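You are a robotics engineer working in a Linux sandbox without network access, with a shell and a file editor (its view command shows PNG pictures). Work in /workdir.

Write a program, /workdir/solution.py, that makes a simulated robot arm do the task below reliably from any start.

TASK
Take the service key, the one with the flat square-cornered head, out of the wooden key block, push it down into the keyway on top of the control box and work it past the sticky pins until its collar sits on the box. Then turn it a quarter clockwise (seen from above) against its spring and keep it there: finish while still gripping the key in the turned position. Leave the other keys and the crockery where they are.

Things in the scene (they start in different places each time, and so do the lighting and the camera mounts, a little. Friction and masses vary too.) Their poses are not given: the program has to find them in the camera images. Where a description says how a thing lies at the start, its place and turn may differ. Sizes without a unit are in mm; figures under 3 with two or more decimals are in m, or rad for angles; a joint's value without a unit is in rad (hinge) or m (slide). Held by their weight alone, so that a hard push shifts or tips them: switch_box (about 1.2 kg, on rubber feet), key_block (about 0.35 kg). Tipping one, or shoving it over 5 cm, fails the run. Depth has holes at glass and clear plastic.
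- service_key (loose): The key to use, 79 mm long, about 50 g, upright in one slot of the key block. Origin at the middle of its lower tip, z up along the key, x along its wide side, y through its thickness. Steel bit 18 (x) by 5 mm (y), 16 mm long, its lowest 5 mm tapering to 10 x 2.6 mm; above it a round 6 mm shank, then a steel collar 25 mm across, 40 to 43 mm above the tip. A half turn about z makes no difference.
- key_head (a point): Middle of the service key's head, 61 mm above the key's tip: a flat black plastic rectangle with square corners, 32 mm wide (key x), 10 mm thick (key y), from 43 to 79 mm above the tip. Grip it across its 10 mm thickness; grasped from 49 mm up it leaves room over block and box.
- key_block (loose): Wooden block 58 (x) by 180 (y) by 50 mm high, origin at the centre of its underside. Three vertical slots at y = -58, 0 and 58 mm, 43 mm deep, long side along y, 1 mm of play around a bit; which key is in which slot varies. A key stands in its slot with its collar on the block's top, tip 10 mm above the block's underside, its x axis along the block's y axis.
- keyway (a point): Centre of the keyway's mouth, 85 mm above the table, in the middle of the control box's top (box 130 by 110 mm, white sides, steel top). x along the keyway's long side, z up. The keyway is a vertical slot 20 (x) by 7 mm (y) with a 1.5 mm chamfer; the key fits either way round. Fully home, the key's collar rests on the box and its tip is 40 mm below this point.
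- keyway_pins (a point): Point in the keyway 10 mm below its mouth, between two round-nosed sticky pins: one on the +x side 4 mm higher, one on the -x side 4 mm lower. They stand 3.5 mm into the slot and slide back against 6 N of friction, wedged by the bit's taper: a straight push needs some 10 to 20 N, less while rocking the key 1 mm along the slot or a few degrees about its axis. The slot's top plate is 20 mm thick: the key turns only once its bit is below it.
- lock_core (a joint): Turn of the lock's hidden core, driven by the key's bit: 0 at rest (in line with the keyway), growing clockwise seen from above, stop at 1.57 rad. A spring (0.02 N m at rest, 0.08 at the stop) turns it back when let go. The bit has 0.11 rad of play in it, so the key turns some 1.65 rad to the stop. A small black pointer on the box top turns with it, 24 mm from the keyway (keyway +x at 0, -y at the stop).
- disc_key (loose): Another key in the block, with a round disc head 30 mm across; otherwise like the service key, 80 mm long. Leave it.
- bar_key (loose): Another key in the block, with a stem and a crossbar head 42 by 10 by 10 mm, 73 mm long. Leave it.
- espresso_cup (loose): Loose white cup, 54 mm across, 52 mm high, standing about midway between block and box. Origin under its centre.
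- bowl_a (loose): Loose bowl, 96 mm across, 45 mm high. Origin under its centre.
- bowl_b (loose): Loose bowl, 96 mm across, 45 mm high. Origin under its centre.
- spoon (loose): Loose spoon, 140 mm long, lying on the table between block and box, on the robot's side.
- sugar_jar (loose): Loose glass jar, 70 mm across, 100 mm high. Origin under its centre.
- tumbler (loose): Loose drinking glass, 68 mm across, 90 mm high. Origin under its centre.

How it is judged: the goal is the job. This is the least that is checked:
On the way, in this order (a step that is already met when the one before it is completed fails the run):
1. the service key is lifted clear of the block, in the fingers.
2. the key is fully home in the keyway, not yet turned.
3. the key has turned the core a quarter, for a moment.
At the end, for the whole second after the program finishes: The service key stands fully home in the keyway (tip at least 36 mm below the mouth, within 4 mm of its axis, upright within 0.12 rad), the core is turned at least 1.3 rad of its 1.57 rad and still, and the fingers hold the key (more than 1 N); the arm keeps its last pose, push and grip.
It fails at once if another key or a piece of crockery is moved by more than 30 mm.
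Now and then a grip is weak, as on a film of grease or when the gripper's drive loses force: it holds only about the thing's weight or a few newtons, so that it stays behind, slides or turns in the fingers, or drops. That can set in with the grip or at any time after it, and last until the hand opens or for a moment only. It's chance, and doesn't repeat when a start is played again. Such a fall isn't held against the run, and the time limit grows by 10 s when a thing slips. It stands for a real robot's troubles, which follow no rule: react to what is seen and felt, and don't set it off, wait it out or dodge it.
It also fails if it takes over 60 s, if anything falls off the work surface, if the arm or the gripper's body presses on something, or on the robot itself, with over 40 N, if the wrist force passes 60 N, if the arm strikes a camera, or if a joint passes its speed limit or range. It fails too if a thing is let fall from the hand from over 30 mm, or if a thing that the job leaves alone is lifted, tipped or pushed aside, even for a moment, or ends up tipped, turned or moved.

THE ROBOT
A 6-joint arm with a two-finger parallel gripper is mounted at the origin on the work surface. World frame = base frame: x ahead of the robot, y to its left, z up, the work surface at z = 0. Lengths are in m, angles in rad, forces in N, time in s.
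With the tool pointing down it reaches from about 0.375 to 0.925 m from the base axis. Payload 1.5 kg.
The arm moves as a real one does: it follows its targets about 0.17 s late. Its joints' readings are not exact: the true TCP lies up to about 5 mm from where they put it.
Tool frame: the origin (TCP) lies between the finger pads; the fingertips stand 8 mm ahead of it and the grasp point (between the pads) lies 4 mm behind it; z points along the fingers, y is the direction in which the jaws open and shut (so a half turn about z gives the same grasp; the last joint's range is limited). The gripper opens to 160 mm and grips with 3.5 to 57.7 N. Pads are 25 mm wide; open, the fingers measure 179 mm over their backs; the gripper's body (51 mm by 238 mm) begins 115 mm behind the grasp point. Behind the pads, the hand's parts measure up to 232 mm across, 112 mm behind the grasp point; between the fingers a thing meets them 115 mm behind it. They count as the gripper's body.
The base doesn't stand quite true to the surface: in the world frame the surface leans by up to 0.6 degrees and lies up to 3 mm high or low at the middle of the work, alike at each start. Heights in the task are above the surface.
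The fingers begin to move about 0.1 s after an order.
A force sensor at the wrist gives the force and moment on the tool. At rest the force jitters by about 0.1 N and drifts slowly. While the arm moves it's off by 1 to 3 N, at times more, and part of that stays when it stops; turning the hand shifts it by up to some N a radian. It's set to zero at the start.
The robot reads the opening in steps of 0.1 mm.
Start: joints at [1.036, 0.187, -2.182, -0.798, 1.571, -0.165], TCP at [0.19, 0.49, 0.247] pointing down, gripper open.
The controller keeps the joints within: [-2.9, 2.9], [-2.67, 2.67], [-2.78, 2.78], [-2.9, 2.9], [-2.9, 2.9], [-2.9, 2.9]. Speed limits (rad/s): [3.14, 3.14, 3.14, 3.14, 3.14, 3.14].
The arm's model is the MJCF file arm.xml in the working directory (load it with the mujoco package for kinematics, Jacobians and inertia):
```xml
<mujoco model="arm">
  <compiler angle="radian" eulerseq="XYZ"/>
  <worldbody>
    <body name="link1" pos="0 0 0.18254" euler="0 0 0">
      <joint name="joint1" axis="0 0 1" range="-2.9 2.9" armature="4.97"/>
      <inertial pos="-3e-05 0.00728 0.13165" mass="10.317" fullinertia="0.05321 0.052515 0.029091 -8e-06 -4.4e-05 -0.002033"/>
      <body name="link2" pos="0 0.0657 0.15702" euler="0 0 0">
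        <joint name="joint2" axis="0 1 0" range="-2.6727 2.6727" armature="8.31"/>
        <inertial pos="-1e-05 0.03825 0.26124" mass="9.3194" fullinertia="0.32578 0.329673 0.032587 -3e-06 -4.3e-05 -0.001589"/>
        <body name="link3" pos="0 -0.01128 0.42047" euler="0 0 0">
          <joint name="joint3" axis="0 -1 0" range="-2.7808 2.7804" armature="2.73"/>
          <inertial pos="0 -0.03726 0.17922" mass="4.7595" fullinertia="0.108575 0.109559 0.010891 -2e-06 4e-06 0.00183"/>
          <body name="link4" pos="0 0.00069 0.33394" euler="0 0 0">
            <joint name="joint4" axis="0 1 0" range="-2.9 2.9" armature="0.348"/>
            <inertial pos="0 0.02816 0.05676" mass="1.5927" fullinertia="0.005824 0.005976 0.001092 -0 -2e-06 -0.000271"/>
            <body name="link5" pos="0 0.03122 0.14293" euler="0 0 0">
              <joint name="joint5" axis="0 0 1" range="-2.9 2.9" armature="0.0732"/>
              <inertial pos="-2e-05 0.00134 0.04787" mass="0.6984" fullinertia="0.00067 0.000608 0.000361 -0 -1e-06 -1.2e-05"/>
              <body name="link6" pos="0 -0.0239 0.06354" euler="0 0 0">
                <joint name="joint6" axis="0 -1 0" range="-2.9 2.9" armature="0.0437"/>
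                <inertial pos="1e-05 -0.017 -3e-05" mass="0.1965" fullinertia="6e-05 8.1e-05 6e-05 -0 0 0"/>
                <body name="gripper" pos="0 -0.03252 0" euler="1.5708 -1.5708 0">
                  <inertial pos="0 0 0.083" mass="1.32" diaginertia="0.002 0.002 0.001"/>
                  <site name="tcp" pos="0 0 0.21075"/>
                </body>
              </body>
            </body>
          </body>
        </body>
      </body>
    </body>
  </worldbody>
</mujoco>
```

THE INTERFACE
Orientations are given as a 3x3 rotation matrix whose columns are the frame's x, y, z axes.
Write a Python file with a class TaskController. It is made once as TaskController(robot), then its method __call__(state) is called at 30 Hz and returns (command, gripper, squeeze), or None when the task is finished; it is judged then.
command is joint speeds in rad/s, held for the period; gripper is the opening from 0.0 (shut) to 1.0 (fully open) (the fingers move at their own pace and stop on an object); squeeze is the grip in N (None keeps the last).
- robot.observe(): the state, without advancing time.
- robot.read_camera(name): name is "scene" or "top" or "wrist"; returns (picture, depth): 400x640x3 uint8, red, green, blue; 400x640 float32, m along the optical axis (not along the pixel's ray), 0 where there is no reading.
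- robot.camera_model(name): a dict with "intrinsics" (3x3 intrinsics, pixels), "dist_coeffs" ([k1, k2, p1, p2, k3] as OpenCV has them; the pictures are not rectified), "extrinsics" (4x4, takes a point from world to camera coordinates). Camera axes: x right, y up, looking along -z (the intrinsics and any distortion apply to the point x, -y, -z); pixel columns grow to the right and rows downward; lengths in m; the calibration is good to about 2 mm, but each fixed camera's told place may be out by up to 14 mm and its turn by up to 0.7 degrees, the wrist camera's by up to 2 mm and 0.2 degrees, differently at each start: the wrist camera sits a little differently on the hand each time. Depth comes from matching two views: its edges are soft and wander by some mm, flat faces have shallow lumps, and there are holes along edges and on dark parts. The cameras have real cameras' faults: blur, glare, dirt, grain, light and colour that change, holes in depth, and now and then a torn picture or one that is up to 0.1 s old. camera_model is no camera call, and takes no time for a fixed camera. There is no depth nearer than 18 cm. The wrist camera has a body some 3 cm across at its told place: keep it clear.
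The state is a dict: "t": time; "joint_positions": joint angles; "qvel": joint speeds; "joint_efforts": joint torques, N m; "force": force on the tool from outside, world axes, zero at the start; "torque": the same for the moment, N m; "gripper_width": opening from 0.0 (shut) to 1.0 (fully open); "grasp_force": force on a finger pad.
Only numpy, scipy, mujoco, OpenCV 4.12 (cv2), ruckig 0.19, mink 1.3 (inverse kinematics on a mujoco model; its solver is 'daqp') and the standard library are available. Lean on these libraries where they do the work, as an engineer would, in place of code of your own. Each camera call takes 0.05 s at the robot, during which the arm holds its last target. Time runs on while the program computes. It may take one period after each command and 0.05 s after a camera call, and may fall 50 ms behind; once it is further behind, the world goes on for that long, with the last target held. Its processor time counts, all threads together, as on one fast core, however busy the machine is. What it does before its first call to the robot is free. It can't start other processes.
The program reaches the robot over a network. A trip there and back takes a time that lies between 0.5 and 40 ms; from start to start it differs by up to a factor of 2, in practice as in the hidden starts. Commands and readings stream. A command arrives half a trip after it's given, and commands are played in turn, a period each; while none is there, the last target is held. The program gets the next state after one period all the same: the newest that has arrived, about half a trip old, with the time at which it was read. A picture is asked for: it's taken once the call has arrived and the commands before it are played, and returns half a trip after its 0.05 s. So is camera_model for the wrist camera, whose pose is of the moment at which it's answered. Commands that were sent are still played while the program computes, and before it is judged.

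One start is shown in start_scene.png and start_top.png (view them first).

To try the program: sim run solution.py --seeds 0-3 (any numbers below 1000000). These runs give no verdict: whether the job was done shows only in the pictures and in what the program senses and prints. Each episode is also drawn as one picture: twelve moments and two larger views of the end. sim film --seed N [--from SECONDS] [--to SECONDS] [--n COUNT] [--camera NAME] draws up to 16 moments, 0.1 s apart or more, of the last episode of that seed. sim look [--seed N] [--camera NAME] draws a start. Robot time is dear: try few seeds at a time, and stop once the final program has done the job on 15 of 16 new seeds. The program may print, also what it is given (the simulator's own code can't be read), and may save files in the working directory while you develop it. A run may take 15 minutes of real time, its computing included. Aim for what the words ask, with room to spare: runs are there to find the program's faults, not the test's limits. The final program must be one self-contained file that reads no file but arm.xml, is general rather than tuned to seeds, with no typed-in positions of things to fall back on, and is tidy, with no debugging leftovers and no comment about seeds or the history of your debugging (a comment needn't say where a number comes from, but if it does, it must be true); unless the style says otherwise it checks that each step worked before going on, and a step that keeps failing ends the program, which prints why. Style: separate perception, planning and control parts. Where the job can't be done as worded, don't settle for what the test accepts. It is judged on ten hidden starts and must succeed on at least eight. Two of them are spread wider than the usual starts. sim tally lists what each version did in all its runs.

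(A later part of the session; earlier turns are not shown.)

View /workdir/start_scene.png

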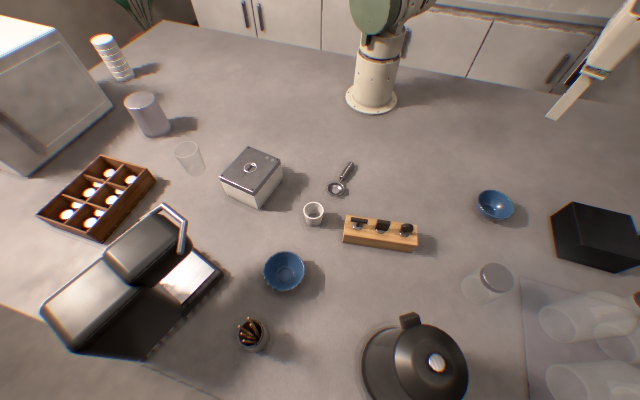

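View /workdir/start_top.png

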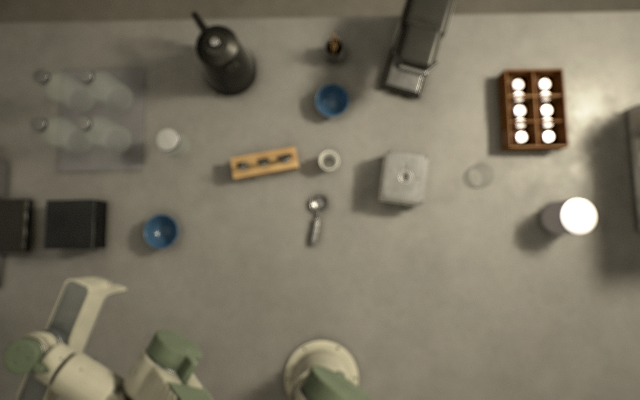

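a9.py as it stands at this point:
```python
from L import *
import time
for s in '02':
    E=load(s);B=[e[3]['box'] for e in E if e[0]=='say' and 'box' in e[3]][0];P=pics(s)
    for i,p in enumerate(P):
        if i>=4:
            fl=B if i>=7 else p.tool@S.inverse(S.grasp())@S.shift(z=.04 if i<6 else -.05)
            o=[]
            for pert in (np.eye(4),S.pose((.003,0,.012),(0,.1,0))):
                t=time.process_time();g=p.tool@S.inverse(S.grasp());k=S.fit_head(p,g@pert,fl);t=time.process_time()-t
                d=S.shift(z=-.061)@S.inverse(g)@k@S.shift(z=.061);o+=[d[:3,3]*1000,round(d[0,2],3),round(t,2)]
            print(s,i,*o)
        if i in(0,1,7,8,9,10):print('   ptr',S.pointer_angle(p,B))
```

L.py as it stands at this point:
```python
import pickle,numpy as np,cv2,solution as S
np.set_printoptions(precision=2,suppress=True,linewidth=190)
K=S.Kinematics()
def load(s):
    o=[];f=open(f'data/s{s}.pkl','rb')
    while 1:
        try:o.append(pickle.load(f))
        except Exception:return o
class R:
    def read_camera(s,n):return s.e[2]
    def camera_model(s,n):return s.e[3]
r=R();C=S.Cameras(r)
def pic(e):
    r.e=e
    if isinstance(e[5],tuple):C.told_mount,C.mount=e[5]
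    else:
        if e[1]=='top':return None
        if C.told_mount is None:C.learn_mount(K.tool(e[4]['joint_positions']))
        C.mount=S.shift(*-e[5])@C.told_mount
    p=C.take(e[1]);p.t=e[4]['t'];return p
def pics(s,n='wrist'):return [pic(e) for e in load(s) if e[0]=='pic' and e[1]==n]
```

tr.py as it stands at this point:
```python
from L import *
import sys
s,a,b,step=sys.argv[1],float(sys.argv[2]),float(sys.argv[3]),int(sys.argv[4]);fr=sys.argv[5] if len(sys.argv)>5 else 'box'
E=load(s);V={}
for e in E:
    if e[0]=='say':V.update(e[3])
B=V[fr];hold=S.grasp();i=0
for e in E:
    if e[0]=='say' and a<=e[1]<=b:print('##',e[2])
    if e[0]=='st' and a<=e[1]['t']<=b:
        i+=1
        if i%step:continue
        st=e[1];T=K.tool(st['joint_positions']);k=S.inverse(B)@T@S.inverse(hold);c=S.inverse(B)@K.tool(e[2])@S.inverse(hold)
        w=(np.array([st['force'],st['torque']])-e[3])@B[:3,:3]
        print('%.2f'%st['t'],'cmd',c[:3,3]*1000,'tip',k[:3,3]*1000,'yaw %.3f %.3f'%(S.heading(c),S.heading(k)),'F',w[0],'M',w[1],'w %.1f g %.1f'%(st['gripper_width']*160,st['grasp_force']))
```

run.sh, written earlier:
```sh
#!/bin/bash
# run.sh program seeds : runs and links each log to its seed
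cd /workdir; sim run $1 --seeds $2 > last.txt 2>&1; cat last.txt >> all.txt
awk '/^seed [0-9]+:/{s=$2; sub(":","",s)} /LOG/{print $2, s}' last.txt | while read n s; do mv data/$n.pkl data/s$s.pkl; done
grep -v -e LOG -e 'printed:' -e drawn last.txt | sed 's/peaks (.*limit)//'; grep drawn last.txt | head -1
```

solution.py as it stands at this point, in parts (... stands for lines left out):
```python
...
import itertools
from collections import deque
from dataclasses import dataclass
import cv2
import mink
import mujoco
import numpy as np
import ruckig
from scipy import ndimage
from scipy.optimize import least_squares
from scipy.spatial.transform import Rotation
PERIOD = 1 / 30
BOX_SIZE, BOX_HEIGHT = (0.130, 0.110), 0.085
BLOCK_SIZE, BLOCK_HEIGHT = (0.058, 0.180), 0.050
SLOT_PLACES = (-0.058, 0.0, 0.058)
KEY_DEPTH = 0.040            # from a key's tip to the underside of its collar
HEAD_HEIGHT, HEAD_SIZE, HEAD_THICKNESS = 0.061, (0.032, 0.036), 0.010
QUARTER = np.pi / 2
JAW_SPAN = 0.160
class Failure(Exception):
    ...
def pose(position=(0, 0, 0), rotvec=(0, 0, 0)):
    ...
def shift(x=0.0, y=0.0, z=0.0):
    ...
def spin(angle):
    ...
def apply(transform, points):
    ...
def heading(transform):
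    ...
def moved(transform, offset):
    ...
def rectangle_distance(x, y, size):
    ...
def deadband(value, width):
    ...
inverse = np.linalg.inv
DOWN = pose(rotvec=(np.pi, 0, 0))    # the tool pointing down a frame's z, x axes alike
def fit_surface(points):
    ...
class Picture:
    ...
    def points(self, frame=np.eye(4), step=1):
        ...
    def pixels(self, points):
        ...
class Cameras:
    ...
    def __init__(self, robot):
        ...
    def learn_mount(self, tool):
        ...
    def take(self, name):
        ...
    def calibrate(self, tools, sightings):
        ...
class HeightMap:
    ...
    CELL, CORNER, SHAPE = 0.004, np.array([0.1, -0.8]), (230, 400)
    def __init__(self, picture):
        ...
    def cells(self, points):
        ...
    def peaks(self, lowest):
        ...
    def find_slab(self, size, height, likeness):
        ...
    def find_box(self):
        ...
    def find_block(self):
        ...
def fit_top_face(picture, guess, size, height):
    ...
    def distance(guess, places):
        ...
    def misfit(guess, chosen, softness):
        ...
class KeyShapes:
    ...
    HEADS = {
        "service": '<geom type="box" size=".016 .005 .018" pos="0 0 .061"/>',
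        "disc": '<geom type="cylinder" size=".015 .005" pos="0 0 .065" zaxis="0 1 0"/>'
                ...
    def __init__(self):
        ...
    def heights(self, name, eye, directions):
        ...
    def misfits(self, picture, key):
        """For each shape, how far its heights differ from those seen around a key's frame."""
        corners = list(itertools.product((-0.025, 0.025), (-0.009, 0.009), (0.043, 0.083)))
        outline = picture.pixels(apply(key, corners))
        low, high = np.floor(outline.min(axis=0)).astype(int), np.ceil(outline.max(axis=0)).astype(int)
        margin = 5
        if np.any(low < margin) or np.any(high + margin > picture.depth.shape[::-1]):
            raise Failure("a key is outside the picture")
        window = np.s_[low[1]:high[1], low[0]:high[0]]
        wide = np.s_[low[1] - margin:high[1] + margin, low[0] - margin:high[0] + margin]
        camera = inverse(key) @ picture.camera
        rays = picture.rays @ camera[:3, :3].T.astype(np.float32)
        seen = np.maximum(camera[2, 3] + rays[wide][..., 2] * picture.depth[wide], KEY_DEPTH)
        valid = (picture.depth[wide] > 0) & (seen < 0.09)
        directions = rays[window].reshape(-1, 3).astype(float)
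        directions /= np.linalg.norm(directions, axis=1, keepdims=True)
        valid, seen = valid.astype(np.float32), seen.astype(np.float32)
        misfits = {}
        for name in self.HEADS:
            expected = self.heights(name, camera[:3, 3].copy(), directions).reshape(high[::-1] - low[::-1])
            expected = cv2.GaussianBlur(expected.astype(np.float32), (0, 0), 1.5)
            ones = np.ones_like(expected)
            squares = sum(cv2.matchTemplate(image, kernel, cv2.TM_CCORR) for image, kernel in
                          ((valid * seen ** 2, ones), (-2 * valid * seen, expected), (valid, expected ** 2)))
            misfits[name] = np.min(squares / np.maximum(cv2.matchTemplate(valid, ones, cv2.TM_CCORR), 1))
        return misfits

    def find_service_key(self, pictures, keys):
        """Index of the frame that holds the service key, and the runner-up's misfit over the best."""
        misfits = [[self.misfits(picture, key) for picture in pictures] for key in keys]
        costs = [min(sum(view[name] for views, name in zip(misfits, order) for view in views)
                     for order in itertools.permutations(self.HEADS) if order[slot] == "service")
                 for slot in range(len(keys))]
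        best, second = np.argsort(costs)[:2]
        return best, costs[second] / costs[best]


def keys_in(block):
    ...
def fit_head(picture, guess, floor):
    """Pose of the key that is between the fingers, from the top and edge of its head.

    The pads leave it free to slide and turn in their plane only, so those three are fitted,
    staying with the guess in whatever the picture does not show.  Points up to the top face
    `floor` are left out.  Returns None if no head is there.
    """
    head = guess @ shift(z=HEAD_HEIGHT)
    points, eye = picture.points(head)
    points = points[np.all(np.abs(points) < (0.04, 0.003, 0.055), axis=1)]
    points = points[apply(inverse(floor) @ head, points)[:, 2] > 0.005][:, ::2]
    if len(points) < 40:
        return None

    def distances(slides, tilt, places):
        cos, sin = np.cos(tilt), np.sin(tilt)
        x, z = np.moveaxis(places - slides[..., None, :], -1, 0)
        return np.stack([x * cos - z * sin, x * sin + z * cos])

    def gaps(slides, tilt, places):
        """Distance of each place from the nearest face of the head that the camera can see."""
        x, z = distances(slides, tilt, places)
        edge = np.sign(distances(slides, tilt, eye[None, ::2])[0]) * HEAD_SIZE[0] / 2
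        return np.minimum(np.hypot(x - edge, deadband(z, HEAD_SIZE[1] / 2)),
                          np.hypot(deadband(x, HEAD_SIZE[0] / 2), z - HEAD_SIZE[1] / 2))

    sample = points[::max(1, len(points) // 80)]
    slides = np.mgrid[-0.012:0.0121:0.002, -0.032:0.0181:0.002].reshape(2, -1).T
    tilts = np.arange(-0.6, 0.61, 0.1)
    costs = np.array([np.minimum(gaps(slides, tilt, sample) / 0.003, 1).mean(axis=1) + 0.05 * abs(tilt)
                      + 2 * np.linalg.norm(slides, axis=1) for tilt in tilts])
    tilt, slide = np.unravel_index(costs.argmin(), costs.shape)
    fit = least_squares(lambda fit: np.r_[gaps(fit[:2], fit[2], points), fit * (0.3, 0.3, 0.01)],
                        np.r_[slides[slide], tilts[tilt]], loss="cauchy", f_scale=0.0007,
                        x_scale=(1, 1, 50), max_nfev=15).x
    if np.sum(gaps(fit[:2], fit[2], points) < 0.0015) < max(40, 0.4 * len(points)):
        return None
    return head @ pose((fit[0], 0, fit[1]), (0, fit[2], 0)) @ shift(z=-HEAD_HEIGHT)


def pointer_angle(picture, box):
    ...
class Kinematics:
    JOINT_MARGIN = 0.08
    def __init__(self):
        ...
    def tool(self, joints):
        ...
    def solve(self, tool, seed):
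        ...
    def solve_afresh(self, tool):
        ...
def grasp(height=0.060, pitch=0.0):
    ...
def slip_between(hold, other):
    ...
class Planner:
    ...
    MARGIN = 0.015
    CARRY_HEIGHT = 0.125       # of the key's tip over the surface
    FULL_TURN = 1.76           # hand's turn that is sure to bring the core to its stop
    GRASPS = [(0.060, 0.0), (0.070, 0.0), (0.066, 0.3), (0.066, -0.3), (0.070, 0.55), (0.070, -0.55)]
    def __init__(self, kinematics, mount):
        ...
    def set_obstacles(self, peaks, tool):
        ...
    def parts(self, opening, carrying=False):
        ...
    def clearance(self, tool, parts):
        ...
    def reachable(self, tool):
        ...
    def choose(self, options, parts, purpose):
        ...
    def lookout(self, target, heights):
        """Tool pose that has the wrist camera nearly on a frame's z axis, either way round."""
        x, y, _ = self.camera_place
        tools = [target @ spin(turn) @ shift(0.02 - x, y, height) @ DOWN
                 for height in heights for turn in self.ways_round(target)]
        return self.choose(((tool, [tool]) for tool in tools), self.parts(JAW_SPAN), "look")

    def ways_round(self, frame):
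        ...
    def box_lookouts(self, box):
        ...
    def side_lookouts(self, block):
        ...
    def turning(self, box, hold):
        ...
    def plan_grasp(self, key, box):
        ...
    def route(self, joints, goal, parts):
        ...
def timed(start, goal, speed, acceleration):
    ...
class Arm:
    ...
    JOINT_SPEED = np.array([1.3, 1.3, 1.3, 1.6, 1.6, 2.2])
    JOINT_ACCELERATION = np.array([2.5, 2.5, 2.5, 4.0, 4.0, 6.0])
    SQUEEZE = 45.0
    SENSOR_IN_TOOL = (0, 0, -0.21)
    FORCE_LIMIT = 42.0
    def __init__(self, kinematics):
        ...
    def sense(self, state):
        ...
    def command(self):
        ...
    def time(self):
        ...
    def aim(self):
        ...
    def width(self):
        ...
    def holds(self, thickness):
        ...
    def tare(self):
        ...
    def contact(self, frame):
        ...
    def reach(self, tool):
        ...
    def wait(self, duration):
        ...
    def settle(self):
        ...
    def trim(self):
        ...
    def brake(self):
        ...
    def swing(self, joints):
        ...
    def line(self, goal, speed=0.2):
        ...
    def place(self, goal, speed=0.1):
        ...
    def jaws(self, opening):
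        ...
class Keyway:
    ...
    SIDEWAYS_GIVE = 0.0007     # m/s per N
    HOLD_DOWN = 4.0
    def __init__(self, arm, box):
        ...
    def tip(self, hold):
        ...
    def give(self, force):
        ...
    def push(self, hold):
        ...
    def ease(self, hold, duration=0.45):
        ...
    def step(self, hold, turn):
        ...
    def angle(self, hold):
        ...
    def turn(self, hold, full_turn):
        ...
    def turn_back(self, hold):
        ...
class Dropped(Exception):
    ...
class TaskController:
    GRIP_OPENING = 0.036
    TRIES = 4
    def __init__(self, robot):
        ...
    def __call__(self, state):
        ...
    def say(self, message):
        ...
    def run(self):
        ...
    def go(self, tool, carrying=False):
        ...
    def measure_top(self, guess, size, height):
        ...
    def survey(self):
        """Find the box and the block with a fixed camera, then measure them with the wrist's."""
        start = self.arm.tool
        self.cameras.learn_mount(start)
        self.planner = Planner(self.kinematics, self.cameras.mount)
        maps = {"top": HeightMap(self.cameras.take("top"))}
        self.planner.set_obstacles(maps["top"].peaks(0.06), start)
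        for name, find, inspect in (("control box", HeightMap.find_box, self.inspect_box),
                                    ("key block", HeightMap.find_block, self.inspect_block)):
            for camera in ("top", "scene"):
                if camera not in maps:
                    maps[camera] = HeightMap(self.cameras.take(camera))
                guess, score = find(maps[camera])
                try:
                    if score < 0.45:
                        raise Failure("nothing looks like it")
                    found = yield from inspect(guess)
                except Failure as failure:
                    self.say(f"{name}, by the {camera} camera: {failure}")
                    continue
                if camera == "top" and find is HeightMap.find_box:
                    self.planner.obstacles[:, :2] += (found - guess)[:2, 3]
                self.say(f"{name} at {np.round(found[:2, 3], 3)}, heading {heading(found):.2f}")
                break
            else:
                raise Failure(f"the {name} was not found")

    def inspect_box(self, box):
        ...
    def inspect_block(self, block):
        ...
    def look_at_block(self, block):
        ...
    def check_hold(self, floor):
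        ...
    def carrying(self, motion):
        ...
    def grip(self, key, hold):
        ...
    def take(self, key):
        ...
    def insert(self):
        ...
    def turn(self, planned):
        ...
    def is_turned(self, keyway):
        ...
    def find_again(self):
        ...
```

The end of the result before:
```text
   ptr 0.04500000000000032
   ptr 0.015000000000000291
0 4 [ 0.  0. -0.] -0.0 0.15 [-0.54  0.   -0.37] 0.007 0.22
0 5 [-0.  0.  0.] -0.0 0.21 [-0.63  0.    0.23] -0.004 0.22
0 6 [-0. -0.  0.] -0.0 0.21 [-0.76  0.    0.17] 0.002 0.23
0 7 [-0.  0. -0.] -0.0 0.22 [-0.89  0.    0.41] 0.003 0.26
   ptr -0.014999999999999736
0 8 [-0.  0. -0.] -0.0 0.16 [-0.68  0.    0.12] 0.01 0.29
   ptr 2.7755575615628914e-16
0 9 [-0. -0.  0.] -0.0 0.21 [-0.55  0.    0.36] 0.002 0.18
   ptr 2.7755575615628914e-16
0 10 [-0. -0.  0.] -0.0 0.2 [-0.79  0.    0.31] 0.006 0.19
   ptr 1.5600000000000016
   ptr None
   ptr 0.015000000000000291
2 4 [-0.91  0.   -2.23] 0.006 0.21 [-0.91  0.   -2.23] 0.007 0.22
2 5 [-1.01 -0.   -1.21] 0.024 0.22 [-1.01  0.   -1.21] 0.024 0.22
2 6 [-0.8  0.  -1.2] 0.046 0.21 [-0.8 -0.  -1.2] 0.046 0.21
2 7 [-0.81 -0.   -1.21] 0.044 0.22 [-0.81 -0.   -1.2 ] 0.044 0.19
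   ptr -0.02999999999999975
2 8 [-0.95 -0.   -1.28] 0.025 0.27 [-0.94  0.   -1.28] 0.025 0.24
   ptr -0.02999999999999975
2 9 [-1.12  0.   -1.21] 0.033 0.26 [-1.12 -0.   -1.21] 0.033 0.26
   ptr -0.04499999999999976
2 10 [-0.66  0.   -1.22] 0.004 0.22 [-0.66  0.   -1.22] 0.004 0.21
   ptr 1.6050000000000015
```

```bash
cd /workdir; python - <<'E'
s=open('solution.py').read()
a=s.index("    fit = least_squares(lambda fit: np.r_[gaps");b=s.index("    if np.sum(gaps(fit")
s=s[:a]+'''    rough = np.r_[slides[slide], tilts[tilt]]

    def misfit(change):
        fit = rough + change
        return np.r_[gaps(fit[:2], fit[2], points), fit * (0.3, 0.3, 0.01)]

    fit = rough + least_squares(misfit, np.zeros(3), loss="cauchy", f_scale=0.0007,
                                x_scale=(0.002, 0.002, 0.1), max_nfev=15).x
'''+s[b:]
open('solution.py','w').write(s)
E
python a9.py | head -8; ./run.sh dev.py 3-8
```

```text
   ptr 0.04500000000000032
   ptr 0.015000000000000291
0 4 [-0.57  0.   -0.35] 0.001 0.12 [-0.54  0.   -0.37] 0.007 0.13
0 5 [-0.64  0.    0.23] -0.005 0.14 [-0.63  0.    0.23] -0.004 0.13
0 6 [-0.76 -0.    0.16] 0.002 0.15 [-0.76  0.    0.17] 0.002 0.13
0 7 [-0.89  0.    0.39] 0.003 0.16 [-0.89  0.    0.41] 0.003 0.13
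   ptr -0.014999999999999736
0 8 [-0.68  0.    0.11] 0.011 0.14 [-0.68 -0.    0.12] 0.01 0.15
seed 3: ran (9.65 s, 0.68 s of it while the program computed)
  : {'wrist_N': 2.5, 'joint_speed': 0.69}
      4.4 s  control box at [ 0.595 -0.244], heading 0.06
      7.8 s  key block, by the top camera: a key is outside the picture
      7.8 s  key block, by the scene camera: nothing looks like it
      7.8 s  giving up: the key block was not found
seed 4: ran (26.37 s, 0.57 s of it while the program computed)
  : {'wrist_N': 15.31, 'joint_speed': 0.7}
      3.8 s  control box at [0.553 0.158], heading -0.29
      7.9 s  service key in slot 2, fitting 3.8 times as well as elsewhere
      7.9 s  key block at [ 0.667 -0.184], heading -0.20
     13.3 s  key taken
     21.3 s  key home, 40.4 mm deep by the hand's reckoning
     24.9 s  key turned 1.76 rad, 40.4 mm deep; pointer at 1.62 rad
seed 5: ran (26.2 s, 0.54 s of it while the program computed)
  : {'wrist_N': 11.95, 'joint_speed': 0.69}
      4.3 s  control box at [ 0.438 -0.136], heading -0.15
      8.1 s  service key in slot 3, fitting 3.6 times as well as elsewhere
      8.1 s  key block at [0.566 0.314], heading -0.28
     13.3 s  key taken
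     21.2 s  key home, 40.3 mm deep by the hand's reckoning
     24.8 s  key turned 1.76 rad, 40.3 mm deep; pointer at 1.64 rad
seed 6: ran (9.58 s, 0.69 s of it while the program computed)
  : {'wrist_N': 2.03, 'joint_speed': 0.7}
      3.8 s  control box at [0.498 0.259], heading -0.09
      7.8 s  key block, by the top camera: a key is outside the picture
      7.8 s  key block, by the scene camera: nothing looks like it
      7.8 s  giving up: the key block was not found
seed 7: ran (25.79 s, 0.57 s of it while the program computed)
  : {'wrist_N': 11.47, 'joint_speed': 0.68}
      4.4 s  control box at [ 0.487 -0.244], heading -0.19
      8.6 s  service key in slot 1, fitting 4.2 times as well as elsewhere
      8.6 s  key block at [0.593 0.108], heading 0.19
     13.1 s  key taken
     20.8 s  key home, 39.2 mm deep by the hand's reckoning
     24.4 s  key turned 1.76 rad, 39.2 mm deep; pointer at 1.62 rad
seed 8: ran (9.66 s, 0.82 s of it while the program computed)
  : {'wrist_N': 2.11, 'joint_speed': 0.7}
      4.0 s  control box at [0.565 0.122], heading 0.20
      7.9 s  key block, by the top camera: a key is outside the picture
      7.9 s  key block, by the scene camera: nothing looks like it
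      7.9 s  giving up: the key block was not found
6 run
seed 3 drawn, picture: /workdir/pics/film_19_3.png
```

```bash
cd /workdir; cat > a10.py <<'E'
from L import *
import sys
rows=[]
for s in sys.argv[2:]:
    P=pics(s);rows.append(np.hstack([P[int(i)].colour[...,::-1] for i in sys.argv[1].split(',')]))
cv2.imwrite('pics/d.png',np.vstack(rows))
E
python a10.py 0,4,5 3 6 4
```

View /workdir/pics/d.png

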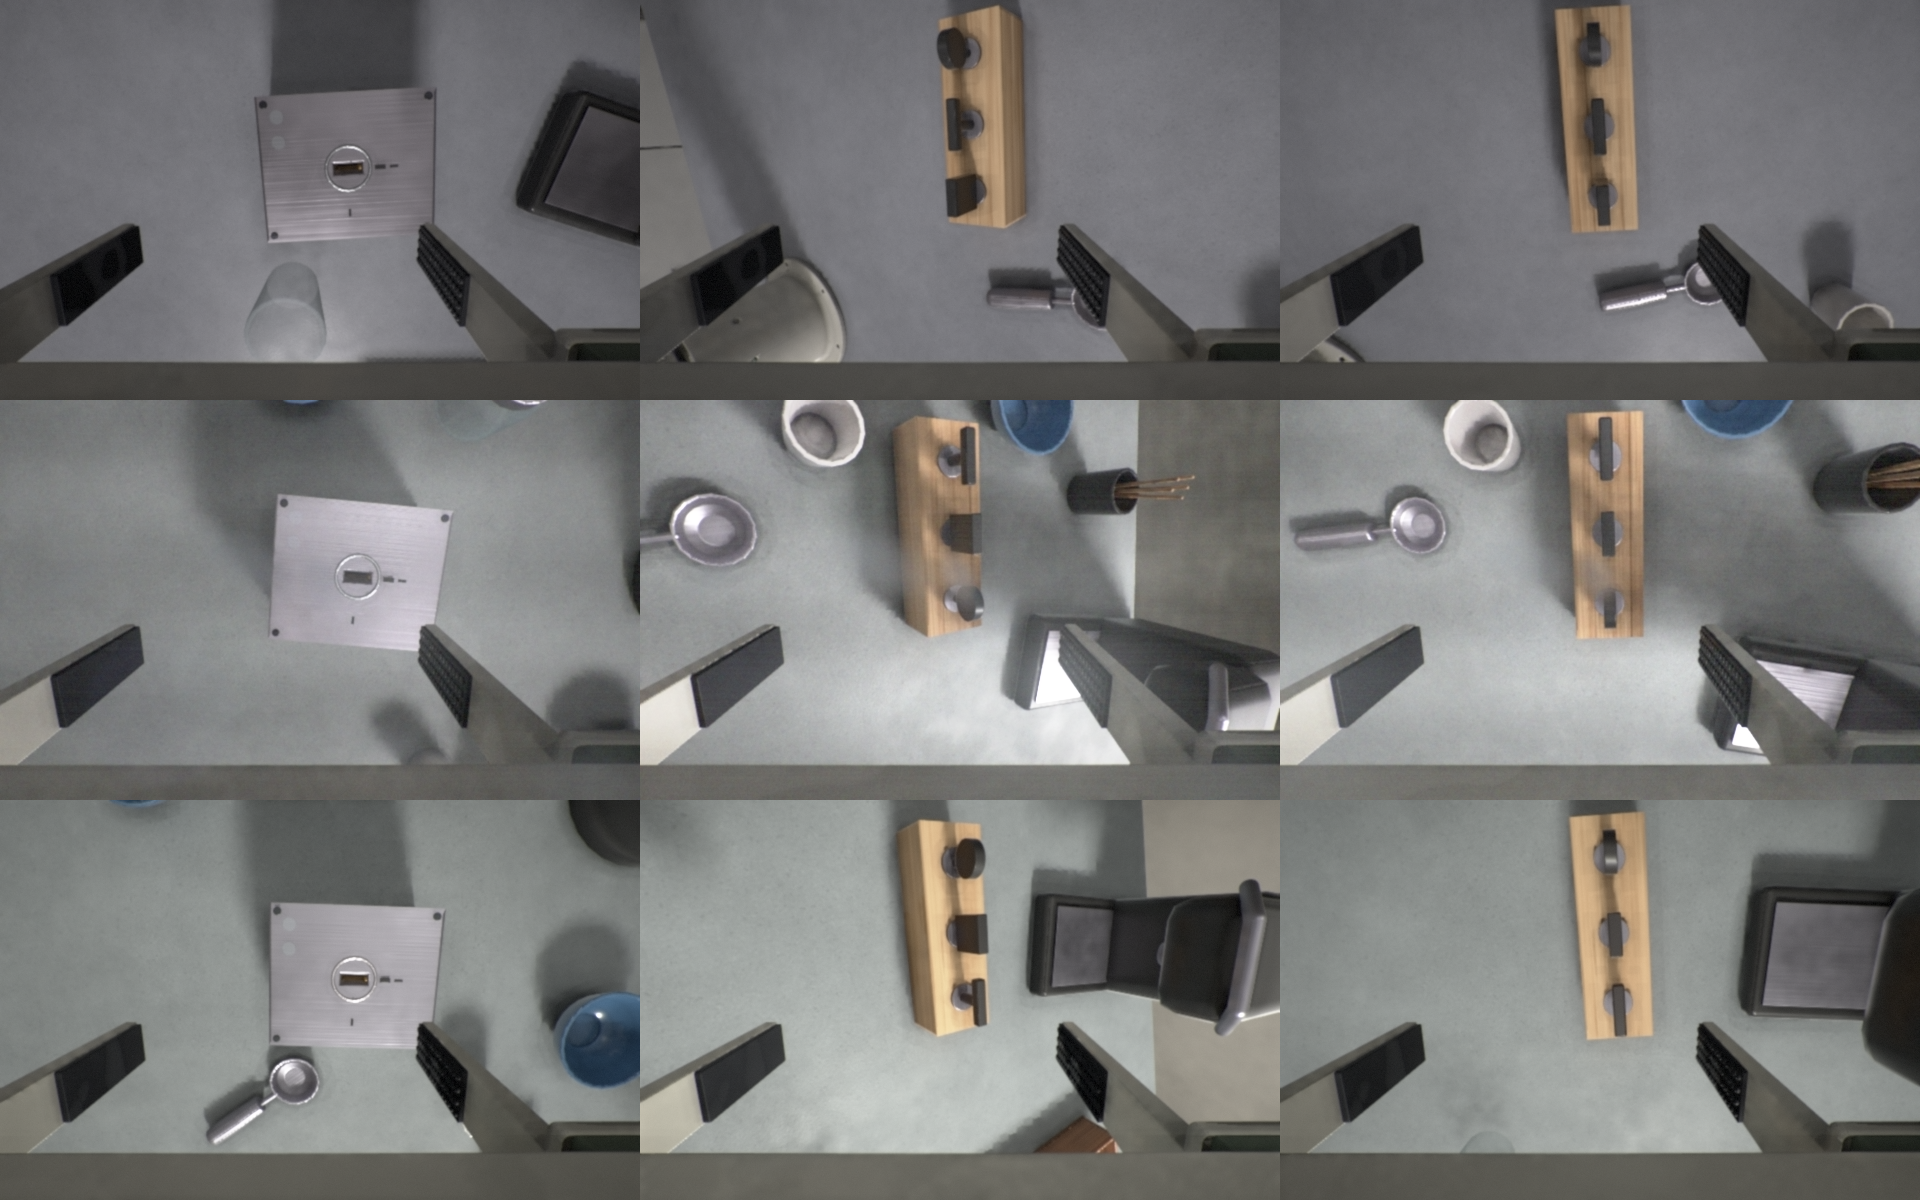

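```bash
cd /workdir; python - <<'E'
s=open('solution.py').read()
s=s.replace("shift(0.02 - x, y, height)","shift(0.055 - x, y, height)")
s=s.replace('has the wrist camera nearly on a frame\'s z axis, either way round','looks down a frame\'s z axis with its origin mid-picture, either way round')
s=s.replace('''            raise Failure("a key is outside the picture")''','''            return dict.fromkeys(self.HEADS, 0.0)''')
s=s.replace("costs[second] / costs[best]","costs[second] / max(costs[best], 1e-9)")
s=s.replace('''        maps = {"top": HeightMap(self.cameras.take("top"))}
''','''        pictures = {camera: self.cameras.take(camera) for camera in ("top", "scene")}
        maps = {"top": HeightMap(pictures["top"])}
''').replace('for camera in ("top", "scene"):\n                if camera not in maps:\n                    maps[camera] = HeightMap(self.cameras.take(camera))','for camera, picture in pictures.items():\n                if camera not in maps:\n                    maps[camera] = HeightMap(picture)')
open('solution.py','w').write(s)
d=open('dev.py').read()
d+='''    def take(s,key):
        k,h=s.planner.plan_grasp(key,s.box)
        print('   plan h %.3f pitch %.2f room %.3f %.3f'%(h[2,3],h[0,2],s.planner.clearance(k@h,s.planner.body),min(s.planner.clearance(t,s.planner.body) for t in s.planner.turning(s.box,h))))
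        return (yield from super().take(key))
'''
open('dev.py','w').write(d)
E
./run.sh dev.py 8-15; python tr.py 4 15 25 5
```

```text
seed 8: ran (25.33 s, 0.59 s of it while the program computed)
  : {'wrist_N': 13.61, 'joint_speed': 0.69}
      4.0 s  control box at [0.564 0.123], heading 0.20
      7.9 s  service key in slot 2, fitting 4.1 times as well as elsewhere
      7.9 s  key block at [ 0.614 -0.143], heading -0.08
       plan h 0.056 pitch 0.00 room 0.051 0.100
     12.4 s  key taken
     20.3 s  key home, 39.5 mm deep by the hand's reckoning
     23.9 s  key turned 1.76 rad, 39.4 mm deep; pointer at 1.65 rad
seed 9: ran (27.12 s, 0.73 s of it while the program computed)
  : {'wrist_N': 10.15, 'joint_speed': 0.68}
      4.4 s  control box at [ 0.652 -0.223], heading 0.19
      8.2 s  service key in slot 2, fitting 4.6 times as well as elsewhere
      8.2 s  key block at [0.518 0.237], heading 0.25
       plan h 0.067 pitch 0.52 room 0.078 0.016
     13.6 s  key taken
     22.0 s  key home, 40.9 mm deep by the hand's reckoning
     25.6 s  key turned 1.76 rad, 41.0 mm deep; pointer not in sight
seed 10: ran (27.24 s, 0.54 s of it while the program computed)
  : {'wrist_N': 14.27, 'joint_speed': 0.7}
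      3.8 s  control box at [0.679 0.156], heading -0.24
      7.9 s  service key in slot 2, fitting 2.9 times as well as elsewhere
      7.9 s  key block at [ 0.672 -0.136], heading 0.20
       plan h 0.056 pitch 0.00 room 0.061 0.018
     14.3 s  key taken
     22.2 s  key home, 40.5 mm deep by the hand's reckoning
     25.8 s  key turned 1.76 rad, 40.5 mm deep; pointer at 1.67 rad
seed 11: ran (26.59 s, 0.72 s of it while the program computed)
  : {'wrist_N': 10.7, 'joint_speed': 0.7}
      3.9 s  control box at [0.592 0.209], heading -0.33
      8.3 s  service key in slot 3, fitting 3.1 times as well as elsewhere
      8.3 s  key block at [ 0.558 -0.263], heading -0.23
       plan h 0.056 pitch 0.00 room 0.088 0.075
     13.3 s  key taken
     21.6 s  key home, 40.0 mm deep by the hand's reckoning
     25.2 s  key turned 1.76 rad, 39.9 mm deep; pointer at 1.65 rad
seed 12: ran (26.14 s, 0.72 s of it while the program computed)
  : {'wrist_N': 11.19, 'joint_speed': 0.69}
      4.3 s  control box at [ 0.531 -0.132], heading -0.23
      7.9 s  service key in slot 2, fitting 4.0 times as well as elsewhere
      7.9 s  key block at [0.456 0.326], heading -0.23
       plan h 0.056 pitch 0.00 room 0.072 0.100
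     12.8 s  key taken
     21.1 s  key home, 41.2 mm deep by the hand's reckoning
     24.6 s  key turned 1.76 rad, 41.2 mm deep; pointer at 1.62 rad
seed 13: ran (25.47 s, 0.51 s of it while the program computed)
  : {'wrist_N': 10.64, 'joint_speed': 0.69}
      4.4 s  control box at [ 0.54  -0.236], heading -0.17
      8.2 s  service key in slot 1, fitting 4.5 times as well as elsewhere
      8.2 s  key block at [0.566 0.156], heading -0.30
       plan h 0.056 pitch 0.00 room 0.096 0.095
     12.6 s  key taken
     20.5 s  key home, 40.3 mm deep by the hand's reckoning
     24.0 s  key turned 1.76 rad, 40.3 mm deep; pointer at 1.59 rad
seed 14: ran (25.8 s, 0.63 s of it while the program computed)
  : {'wrist_N': 10.72, 'joint_speed': 0.69}
      4.4 s  control box at [ 0.639 -0.111], heading 0.25
      7.9 s  service key in slot 3, fitting 4.1 times as well as elsewhere
      7.9 s  key block at [0.484 0.112], heading 0.13
       plan h 0.056 pitch 0.00 room 0.098 0.057
     12.9 s  key taken
     20.8 s  key home, 40.5 mm deep by the hand's reckoning
     24.4 s  key turned 1.76 rad, 40.5 mm deep; pointer at 1.61 rad
seed 15: ran (27.72 s, 0.88 s of it while the program computed)
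  : {'wrist_N': 11.15, 'joint_speed': 0.7}
      3.8 s  control box at [0.555 0.299], heading -0.32
      7.7 s  service key in slot 2, fitting 2.8 times as well as elsewhere
      7.7 s  key block at [ 0.579 -0.248], heading -0.09
       plan h 0.056 pitch 0.00 room 0.072 0.100
     14.1 s  key taken
     22.7 s  key home, 40.2 mm deep by the hand's reckoning
     26.3 s  key turned 1.76 rad, 40.2 mm deep; pointer at 1.58 rad
8 run
seed 8 drawn, picture: /workdir/pics/film_27_8.png
15.24 cmd [-31.3   -0.16  55.56] tip [-31.02  -0.58  58.66] yaw -0.000 -0.001 F [ 0.49  3.19 -0.63] M [-0.58 -0.76 -0.09] w 9.8 g 45.0
15.41 cmd [-31.33  -0.1   43.14] tip [-29.55   0.28  57.57] yaw -0.000 0.001 F [0.8  3.36 0.73] M [-0.56 -0.74 -0.13] w 9.8 g 45.0
15.57 cmd [-31.35  -0.04  29.9 ] tip [-31.1   -0.24  45.5 ] yaw -0.000 -0.000 F [ 0.    3.31 -0.54] M [-0.57 -0.74 -0.13] w 9.8 g 45.0
15.74 cmd [-31.36  -0.    22.99] tip [-31.58  -0.29  31.97] yaw -0.000 -0.001 F [ 0.29  3.01 -1.22] M [-0.58 -0.77 -0.14] w 9.8 g 45.0
15.91 cmd [-31.36  -0.    22.85] tip [-32.06  -0.43  23.9 ] yaw -0.000 -0.001 F [ 0.17  3.4  -1.23] M [-0.57 -0.77 -0.11] w 9.8 g 45.0
16.07 cmd [-31.36  -0.    22.62] tip [-30.73   0.13  23.53] yaw -0.000 0.000 F [ 0.05 -0.01  0.25] M [ 0.01  0.02 -0.01] w 9.8 g 45.0
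16.24 cmd [-31.36  -0.    21.47] tip [-30.87   0.07  23.16] yaw -0.000 0.000 F [-0.36  0.17  0.37] M [ 0.01  0.02 -0.01] w 9.8 g 45.0
16.41 cmd [-31.36  -0.    20.31] tip [-31.13  -0.01  21.88] yaw -0.000 -0.000 F [-0.21  0.2   0.13] M [-0.01  0.02 -0.02] w 9.8 g 45.0
16.57 cmd [-31.36  -0.    19.16] tip [-31.2   -0.05  20.61] yaw -0.000 -0.000 F [ 0.32 -0.19  0.12] M [ 0.01  0.01 -0.  ] w 9.8 g 45.0
16.74 cmd [-31.36  -0.    18.02] tip [-31.23  -0.06  19.43] yaw -0.000 -0.000 F [0.11 0.32 0.03] M [0.   0.   0.01] w 9.8 g 45.0
16.91 cmd [-31.36  -0.    16.87] tip [-31.22  -0.04  18.31] yaw -0.000 -0.000 F [-0.01 -0.03  0.38] M [-0.01  0.02  0.01] w 9.8 g 45.0
17.07 cmd [-31.36  -0.    15.74] tip [-31.22  -0.05  17.15] yaw -0.000 -0.000 F [-0.01  0.13  0.43] M [0.   0.01 0.01] w 9.8 g 45.0
17.24 cmd [-31.36  -0.    14.6 ] tip [-31.23  -0.03  16.02] yaw -0.000 -0.000 F [0.28 0.12 0.38] M [-0.    0.    0.01] w 9.8 g 45.0
17.41 cmd [-31.36  -0.    12.46] tip [-31.14  -0.01  14.85] yaw -0.000 -0.000 F [0.   0.02 0.35] M [-0.01  0.   -0.  ] w 9.8 g 45.0
17.57 cmd [-31.36  -0.    10.32] tip [-31.25  -0.03  12.84] yaw -0.000 -0.000 F [0.32 0.58 0.44] M [0.   0.01 0.02] w 9.8 g 45.0
17.74 cmd [-31.43  -0.     8.27] tip [-31.99   0.21  10.8 ] yaw 0.000 -0.000 F [-1.59  0.19  2.71] M [-0.02  0.86 -0.  ] w 9.8 g 45.0
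17.91 cmd [-31.84   0.09   6.5 ] tip [-32.66   0.47   8.93] yaw -0.003 -0.000 F [-4.8  -0.05  7.14] M [-0.19  2.11  0.08] w 9.8 g 45.0
18.07 cmd [-32.27  -0.08   4.59] tip [-32.7    0.36   6.62] yaw 0.002 -0.000 F [-3.47  0.32  2.45] M [ 0.07  1.23 -0.04] w 9.8 g 45.0
18.24 cmd [-32.68  -0.01   2.6 ] tip [-32.67  -0.06   4.76] yaw 0.000 0.001 F [-3.59 -0.03  2.51] M [ 0.01  1.34 -0.02] w 9.8 g 45.0
18.41 cmd [-33.11   0.01   0.73] tip [-32.1    0.05   3.28] yaw -0.001 0.001 F [-3.52 -0.44  5.43] M [-0.06  1.53  0.02] w 9.8 g 45.0
18.57 cmd [-33.38  -0.    -0.99] tip [-31.29   0.09   1.83] yaw -0.000 0.000 F [-2.28 -0.47  6.76] M [-0.14  1.36  0.05] w 9.8 g 45.0
18.74 cmd [-33.51  -0.42  -2.65] tip [-30.87   0.06   0.36] yaw 0.013 0.001 F [-1.31  0.07  4.52] M [-0.1   0.88  0.04] w 9.8 g 45.0
18.91 cmd [-33.49   0.01  -4.55] tip [-31.09  -0.42  -1.93] yaw -0.000 0.008 F [1.29 0.21 2.41] M [ 0.01 -0.11 -0.  ] w 9.8 g 45.0
19.07 cmd [-33.23   0.08  -6.56] tip [-31.18  -0.25  -3.88] yaw -0.003 0.003 F [ 3.71 -0.02  1.58] M [-0.09 -0.85  0.04] w 9.8 g 45.0
19.24 cmd [-32.71  -0.01  -8.59] tip [-31.21   0.04  -5.71] yaw 0.000 -0.000 F [ 5.18 -0.34  1.8 ] M [-0.15 -1.15  0.07] w 9.8 g 45.0
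19.41 cmd [-32.13  -0.02 -10.61] tip [-31.19   0.    -7.89] yaw 0.000 -0.000 F [ 5.03 -0.56  1.84] M [-0.16 -1.13  0.09] w 9.8 g 45.0
19.57 cmd [-31.59  -0.01 -12.63] tip [-31.11  -0.02 -10.05] yaw -0.000 0.000 F [ 4.59 -0.34  1.65] M [-0.18 -1.09  0.1 ] w 9.8 g 45.0
19.74 cmd [-31.1   -0.01 -14.79] tip [-31.97  -0.09 -12.56] yaw -0.000 -0.000 F [ 3.05 -0.16 -2.28] M [-0.01 -1.05  0.02] w 9.8 g 45.0
19.91 cmd [-31.    -0.02 -16.92] tip [-32.93  -0.04 -14.83] yaw 0.000 -0.001 F [ 0.52 -0.24  0.55] M [-0.13 -0.06  0.04] w 9.8 g 45.0
20.07 cmd [-31.    -0.01 -18.46] tip [-32.28   0.   -16.84] yaw 0.000 -0.000 F [ 0.04 -0.42  0.42] M [-0.14  0.04  0.06] w 9.8 g 45.0
20.24 cmd [-31.    -0.01 -19.6 ] tip [-31.46  -0.02 -18.26] yaw -0.000 -0.000 F [-0.13 -0.22  0.18] M [-0.13  0.03  0.05] w 9.8 g 45.0
20.41 cmd [-31.    -0.01 -20.73] tip [-31.03  -0.03 -19.32] yaw -0.000 -0.000 F [ 0.21 -0.1   0.42] M [-0.13  0.03  0.07] w 9.8 g 45.0
20.57 cmd [-31.    -0.01 -21.86] tip [-30.92  -0.02 -20.42] yaw 0.000 -0.000 F [ 0.1  -0.38  0.63] M [-0.14  0.02  0.06] w 9.8 g 45.0
20.74 cmd [-31.02  -0.03 -22.93] tip [-30.84  -0.01 -21.44] yaw 0.000 -0.000 F [-1.08 -0.96  3.69] M [-0.26  0.68  0.12] w 9.8 g 45.0
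20.91 cmd [-31.26  -0.22 -23.15] tip [-30.45   0.12 -21.54] yaw 0.000 -0.001 F [-2.73 -2.41 11.77] M [-0.65  2.12  0.32] w 9.8 g 45.0
21.07 cmd [-31.74  -0.56 -22.67] tip [-30.42   0.15 -21.6 ] yaw 0.000 -0.001 F [-3.24 -2.53 14.64] M [-0.75  2.61  0.35] w 9.8 g 45.0
21.24 cmd [-32.15  -0.86 -22.12] tip [-30.41   0.14 -21.59] yaw 0.000 -0.000 F [-1.96 -1.6  13.27] M [-0.53  2.1   0.21] w 9.8 g 45.0
## key home, 40.4 mm deep by the hand's reckoning
21.48 cmd [-32.23  -0.31 -21.86] tip [-30.49   0.07 -21.55] yaw -0.020 0.000 F [0.51 0.31 6.73] M [-0.11  0.67  0.02] w 9.8 g 45.0
21.65 cmd [-32.01   2.79 -21.74] tip [-30.51   0.62 -21.54] yaw -0.120 -0.020 F [ 0.86 -0.09  6.35] M [-0.22  0.63  0.1 ] w 9.8 g 45.0
21.82 cmd [-31.11   7.28 -21.62] tip [-30.48   3.06 -21.53] yaw -0.270 -0.107 F [-0.01 -0.8   6.73] M [-0.41  0.9   0.2 ] w 9.8 g 45.0
21.98 cmd [-29.53  11.52 -21.49] tip [-29.74   6.84 -21.52] yaw -0.420 -0.243 F [ 0.4  -0.18  6.41] M [-0.24  0.67  0.13] w 9.8 g 45.0
22.15 cmd [-27.3   15.55 -21.47] tip [-28.25  11.03 -21.44] yaw -0.570 -0.391 F [1.76 0.86 3.35] M [-0.18  0.37  0.04] w 9.8 g 45.0
22.32 cmd [-24.47  19.21 -21.55] tip [-26.15  15.05 -21.41] yaw -0.720 -0.540 F [2.27 0.68 2.67] M [-0.19  0.32  0.03] w 9.8 g 45.0
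22.48 cmd [-21.15  22.39 -21.63] tip [-23.41  18.8  -21.38] yaw -0.870 -0.690 F [1.39 1.61 2.77] M [-0.23  0.46  0.04] w 9.8 g 45.0
22.65 cmd [-17.48  24.97 -21.7 ] tip [-20.18  22.12 -21.39] yaw -1.020 -0.840 F [1.29 1.21 2.93] M [-0.23  0.68  0.09] w 9.8 g 45.0
22.82 cmd [-13.41  27.03 -21.82] tip [-16.74  24.89 -21.25] yaw -1.170 -0.989 F [ 1.59  2.84 -1.79] M [-0.26  0.16 -0.13] w 9.8 g 45.0
22.98 cmd [ -9.14  28.53 -21.99] tip [-12.63  27.16 -21.23] yaw -1.320 -1.139 F [ 1.76  1.8  -0.72] M [-0.28  0.62  0.04] w 9.8 g 45.0
23.15 cmd [ -5.41  29.18 -22.15] tip [ -8.26  28.83 -21.34] yaw -1.456 -1.290 F [0.82 1.23 1.37] M [-0.31  1.17  0.31] w 9.8 g 45.0
23.32 cmd [ -3.35  29.16 -22.24] tip [ -4.32  29.76 -21.38] yaw -1.539 -1.423 F [1.9  0.85 2.21] M [-0.26  1.06  0.25] w 9.8 g 45.0
23.48 cmd [ -2.15  29.11 -22.39] tip [ -1.68  29.96 -21.27] yaw -1.589 -1.517 F [ 3.57  3.64 -1.64] M [-0.02  0.56 -0.  ] w 9.8 g 45.0
23.65 cmd [ -1.34  29.13 -22.53] tip [  0.04  29.81 -21.24] yaw -1.623 -1.574 F [ 3.73  3.61 -2.4 ] M [-0.04  0.57  0.04] w 9.8 g 45.0
23.82 cmd [ -0.59  29.07 -22.67] tip [  1.22  29.68 -21.21] yaw -1.656 -1.613 F [ 4.19  3.53 -2.59] M [-0.12  0.66  0.08] w 9.8 g 45.0
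23.98 cmd [  0.3   28.98 -22.81] tip [  1.98  29.2  -21.25] yaw -1.689 -1.647 F [ 5.67  3.07 -2.26] M [-0.09  0.19 -0.14] w 9.8 g 45.0
24.15 cmd [  1.35  28.84 -22.96] tip [  2.74  28.93 -21.33] yaw -1.723 -1.680 F [ 7.76  2.83 -0.67] M [-0.01 -0.26 -0.35] w 9.8 g 45.0
24.32 cmd [  2.5   28.67 -23.1 ] tip [  3.67  28.86 -21.35] yaw -1.756 -1.713 F [7.98 2.2  0.85] M [-0.   -0.33 -0.36] w 9.8 g 45.0
24.48 cmd [  2.8   28.6  -23.19] tip [  4.6   28.76 -21.41] yaw -1.763 -1.745 F [8.62 0.75 3.79] M [ 0.07 -0.5  -0.38] w 9.8 g 45.0
24.65 cmd [  3.03  28.43 -23.11] tip [  4.93  28.72 -21.43] yaw -1.763 -1.757 F [9.22 0.42 5.84] M [ 0.2  -0.73 -0.41] w 9.8 g 45.0
24.82 cmd [  3.03  28.43 -23.11] tip [  4.98  28.67 -21.42] yaw -1.763 -1.759 F [9.33 0.77 4.85] M [ 0.19 -0.7  -0.41] w 9.8 g 45.0
## key turned 1.76 rad, 40.4 mm deep; pointer at 1.62 rad
```

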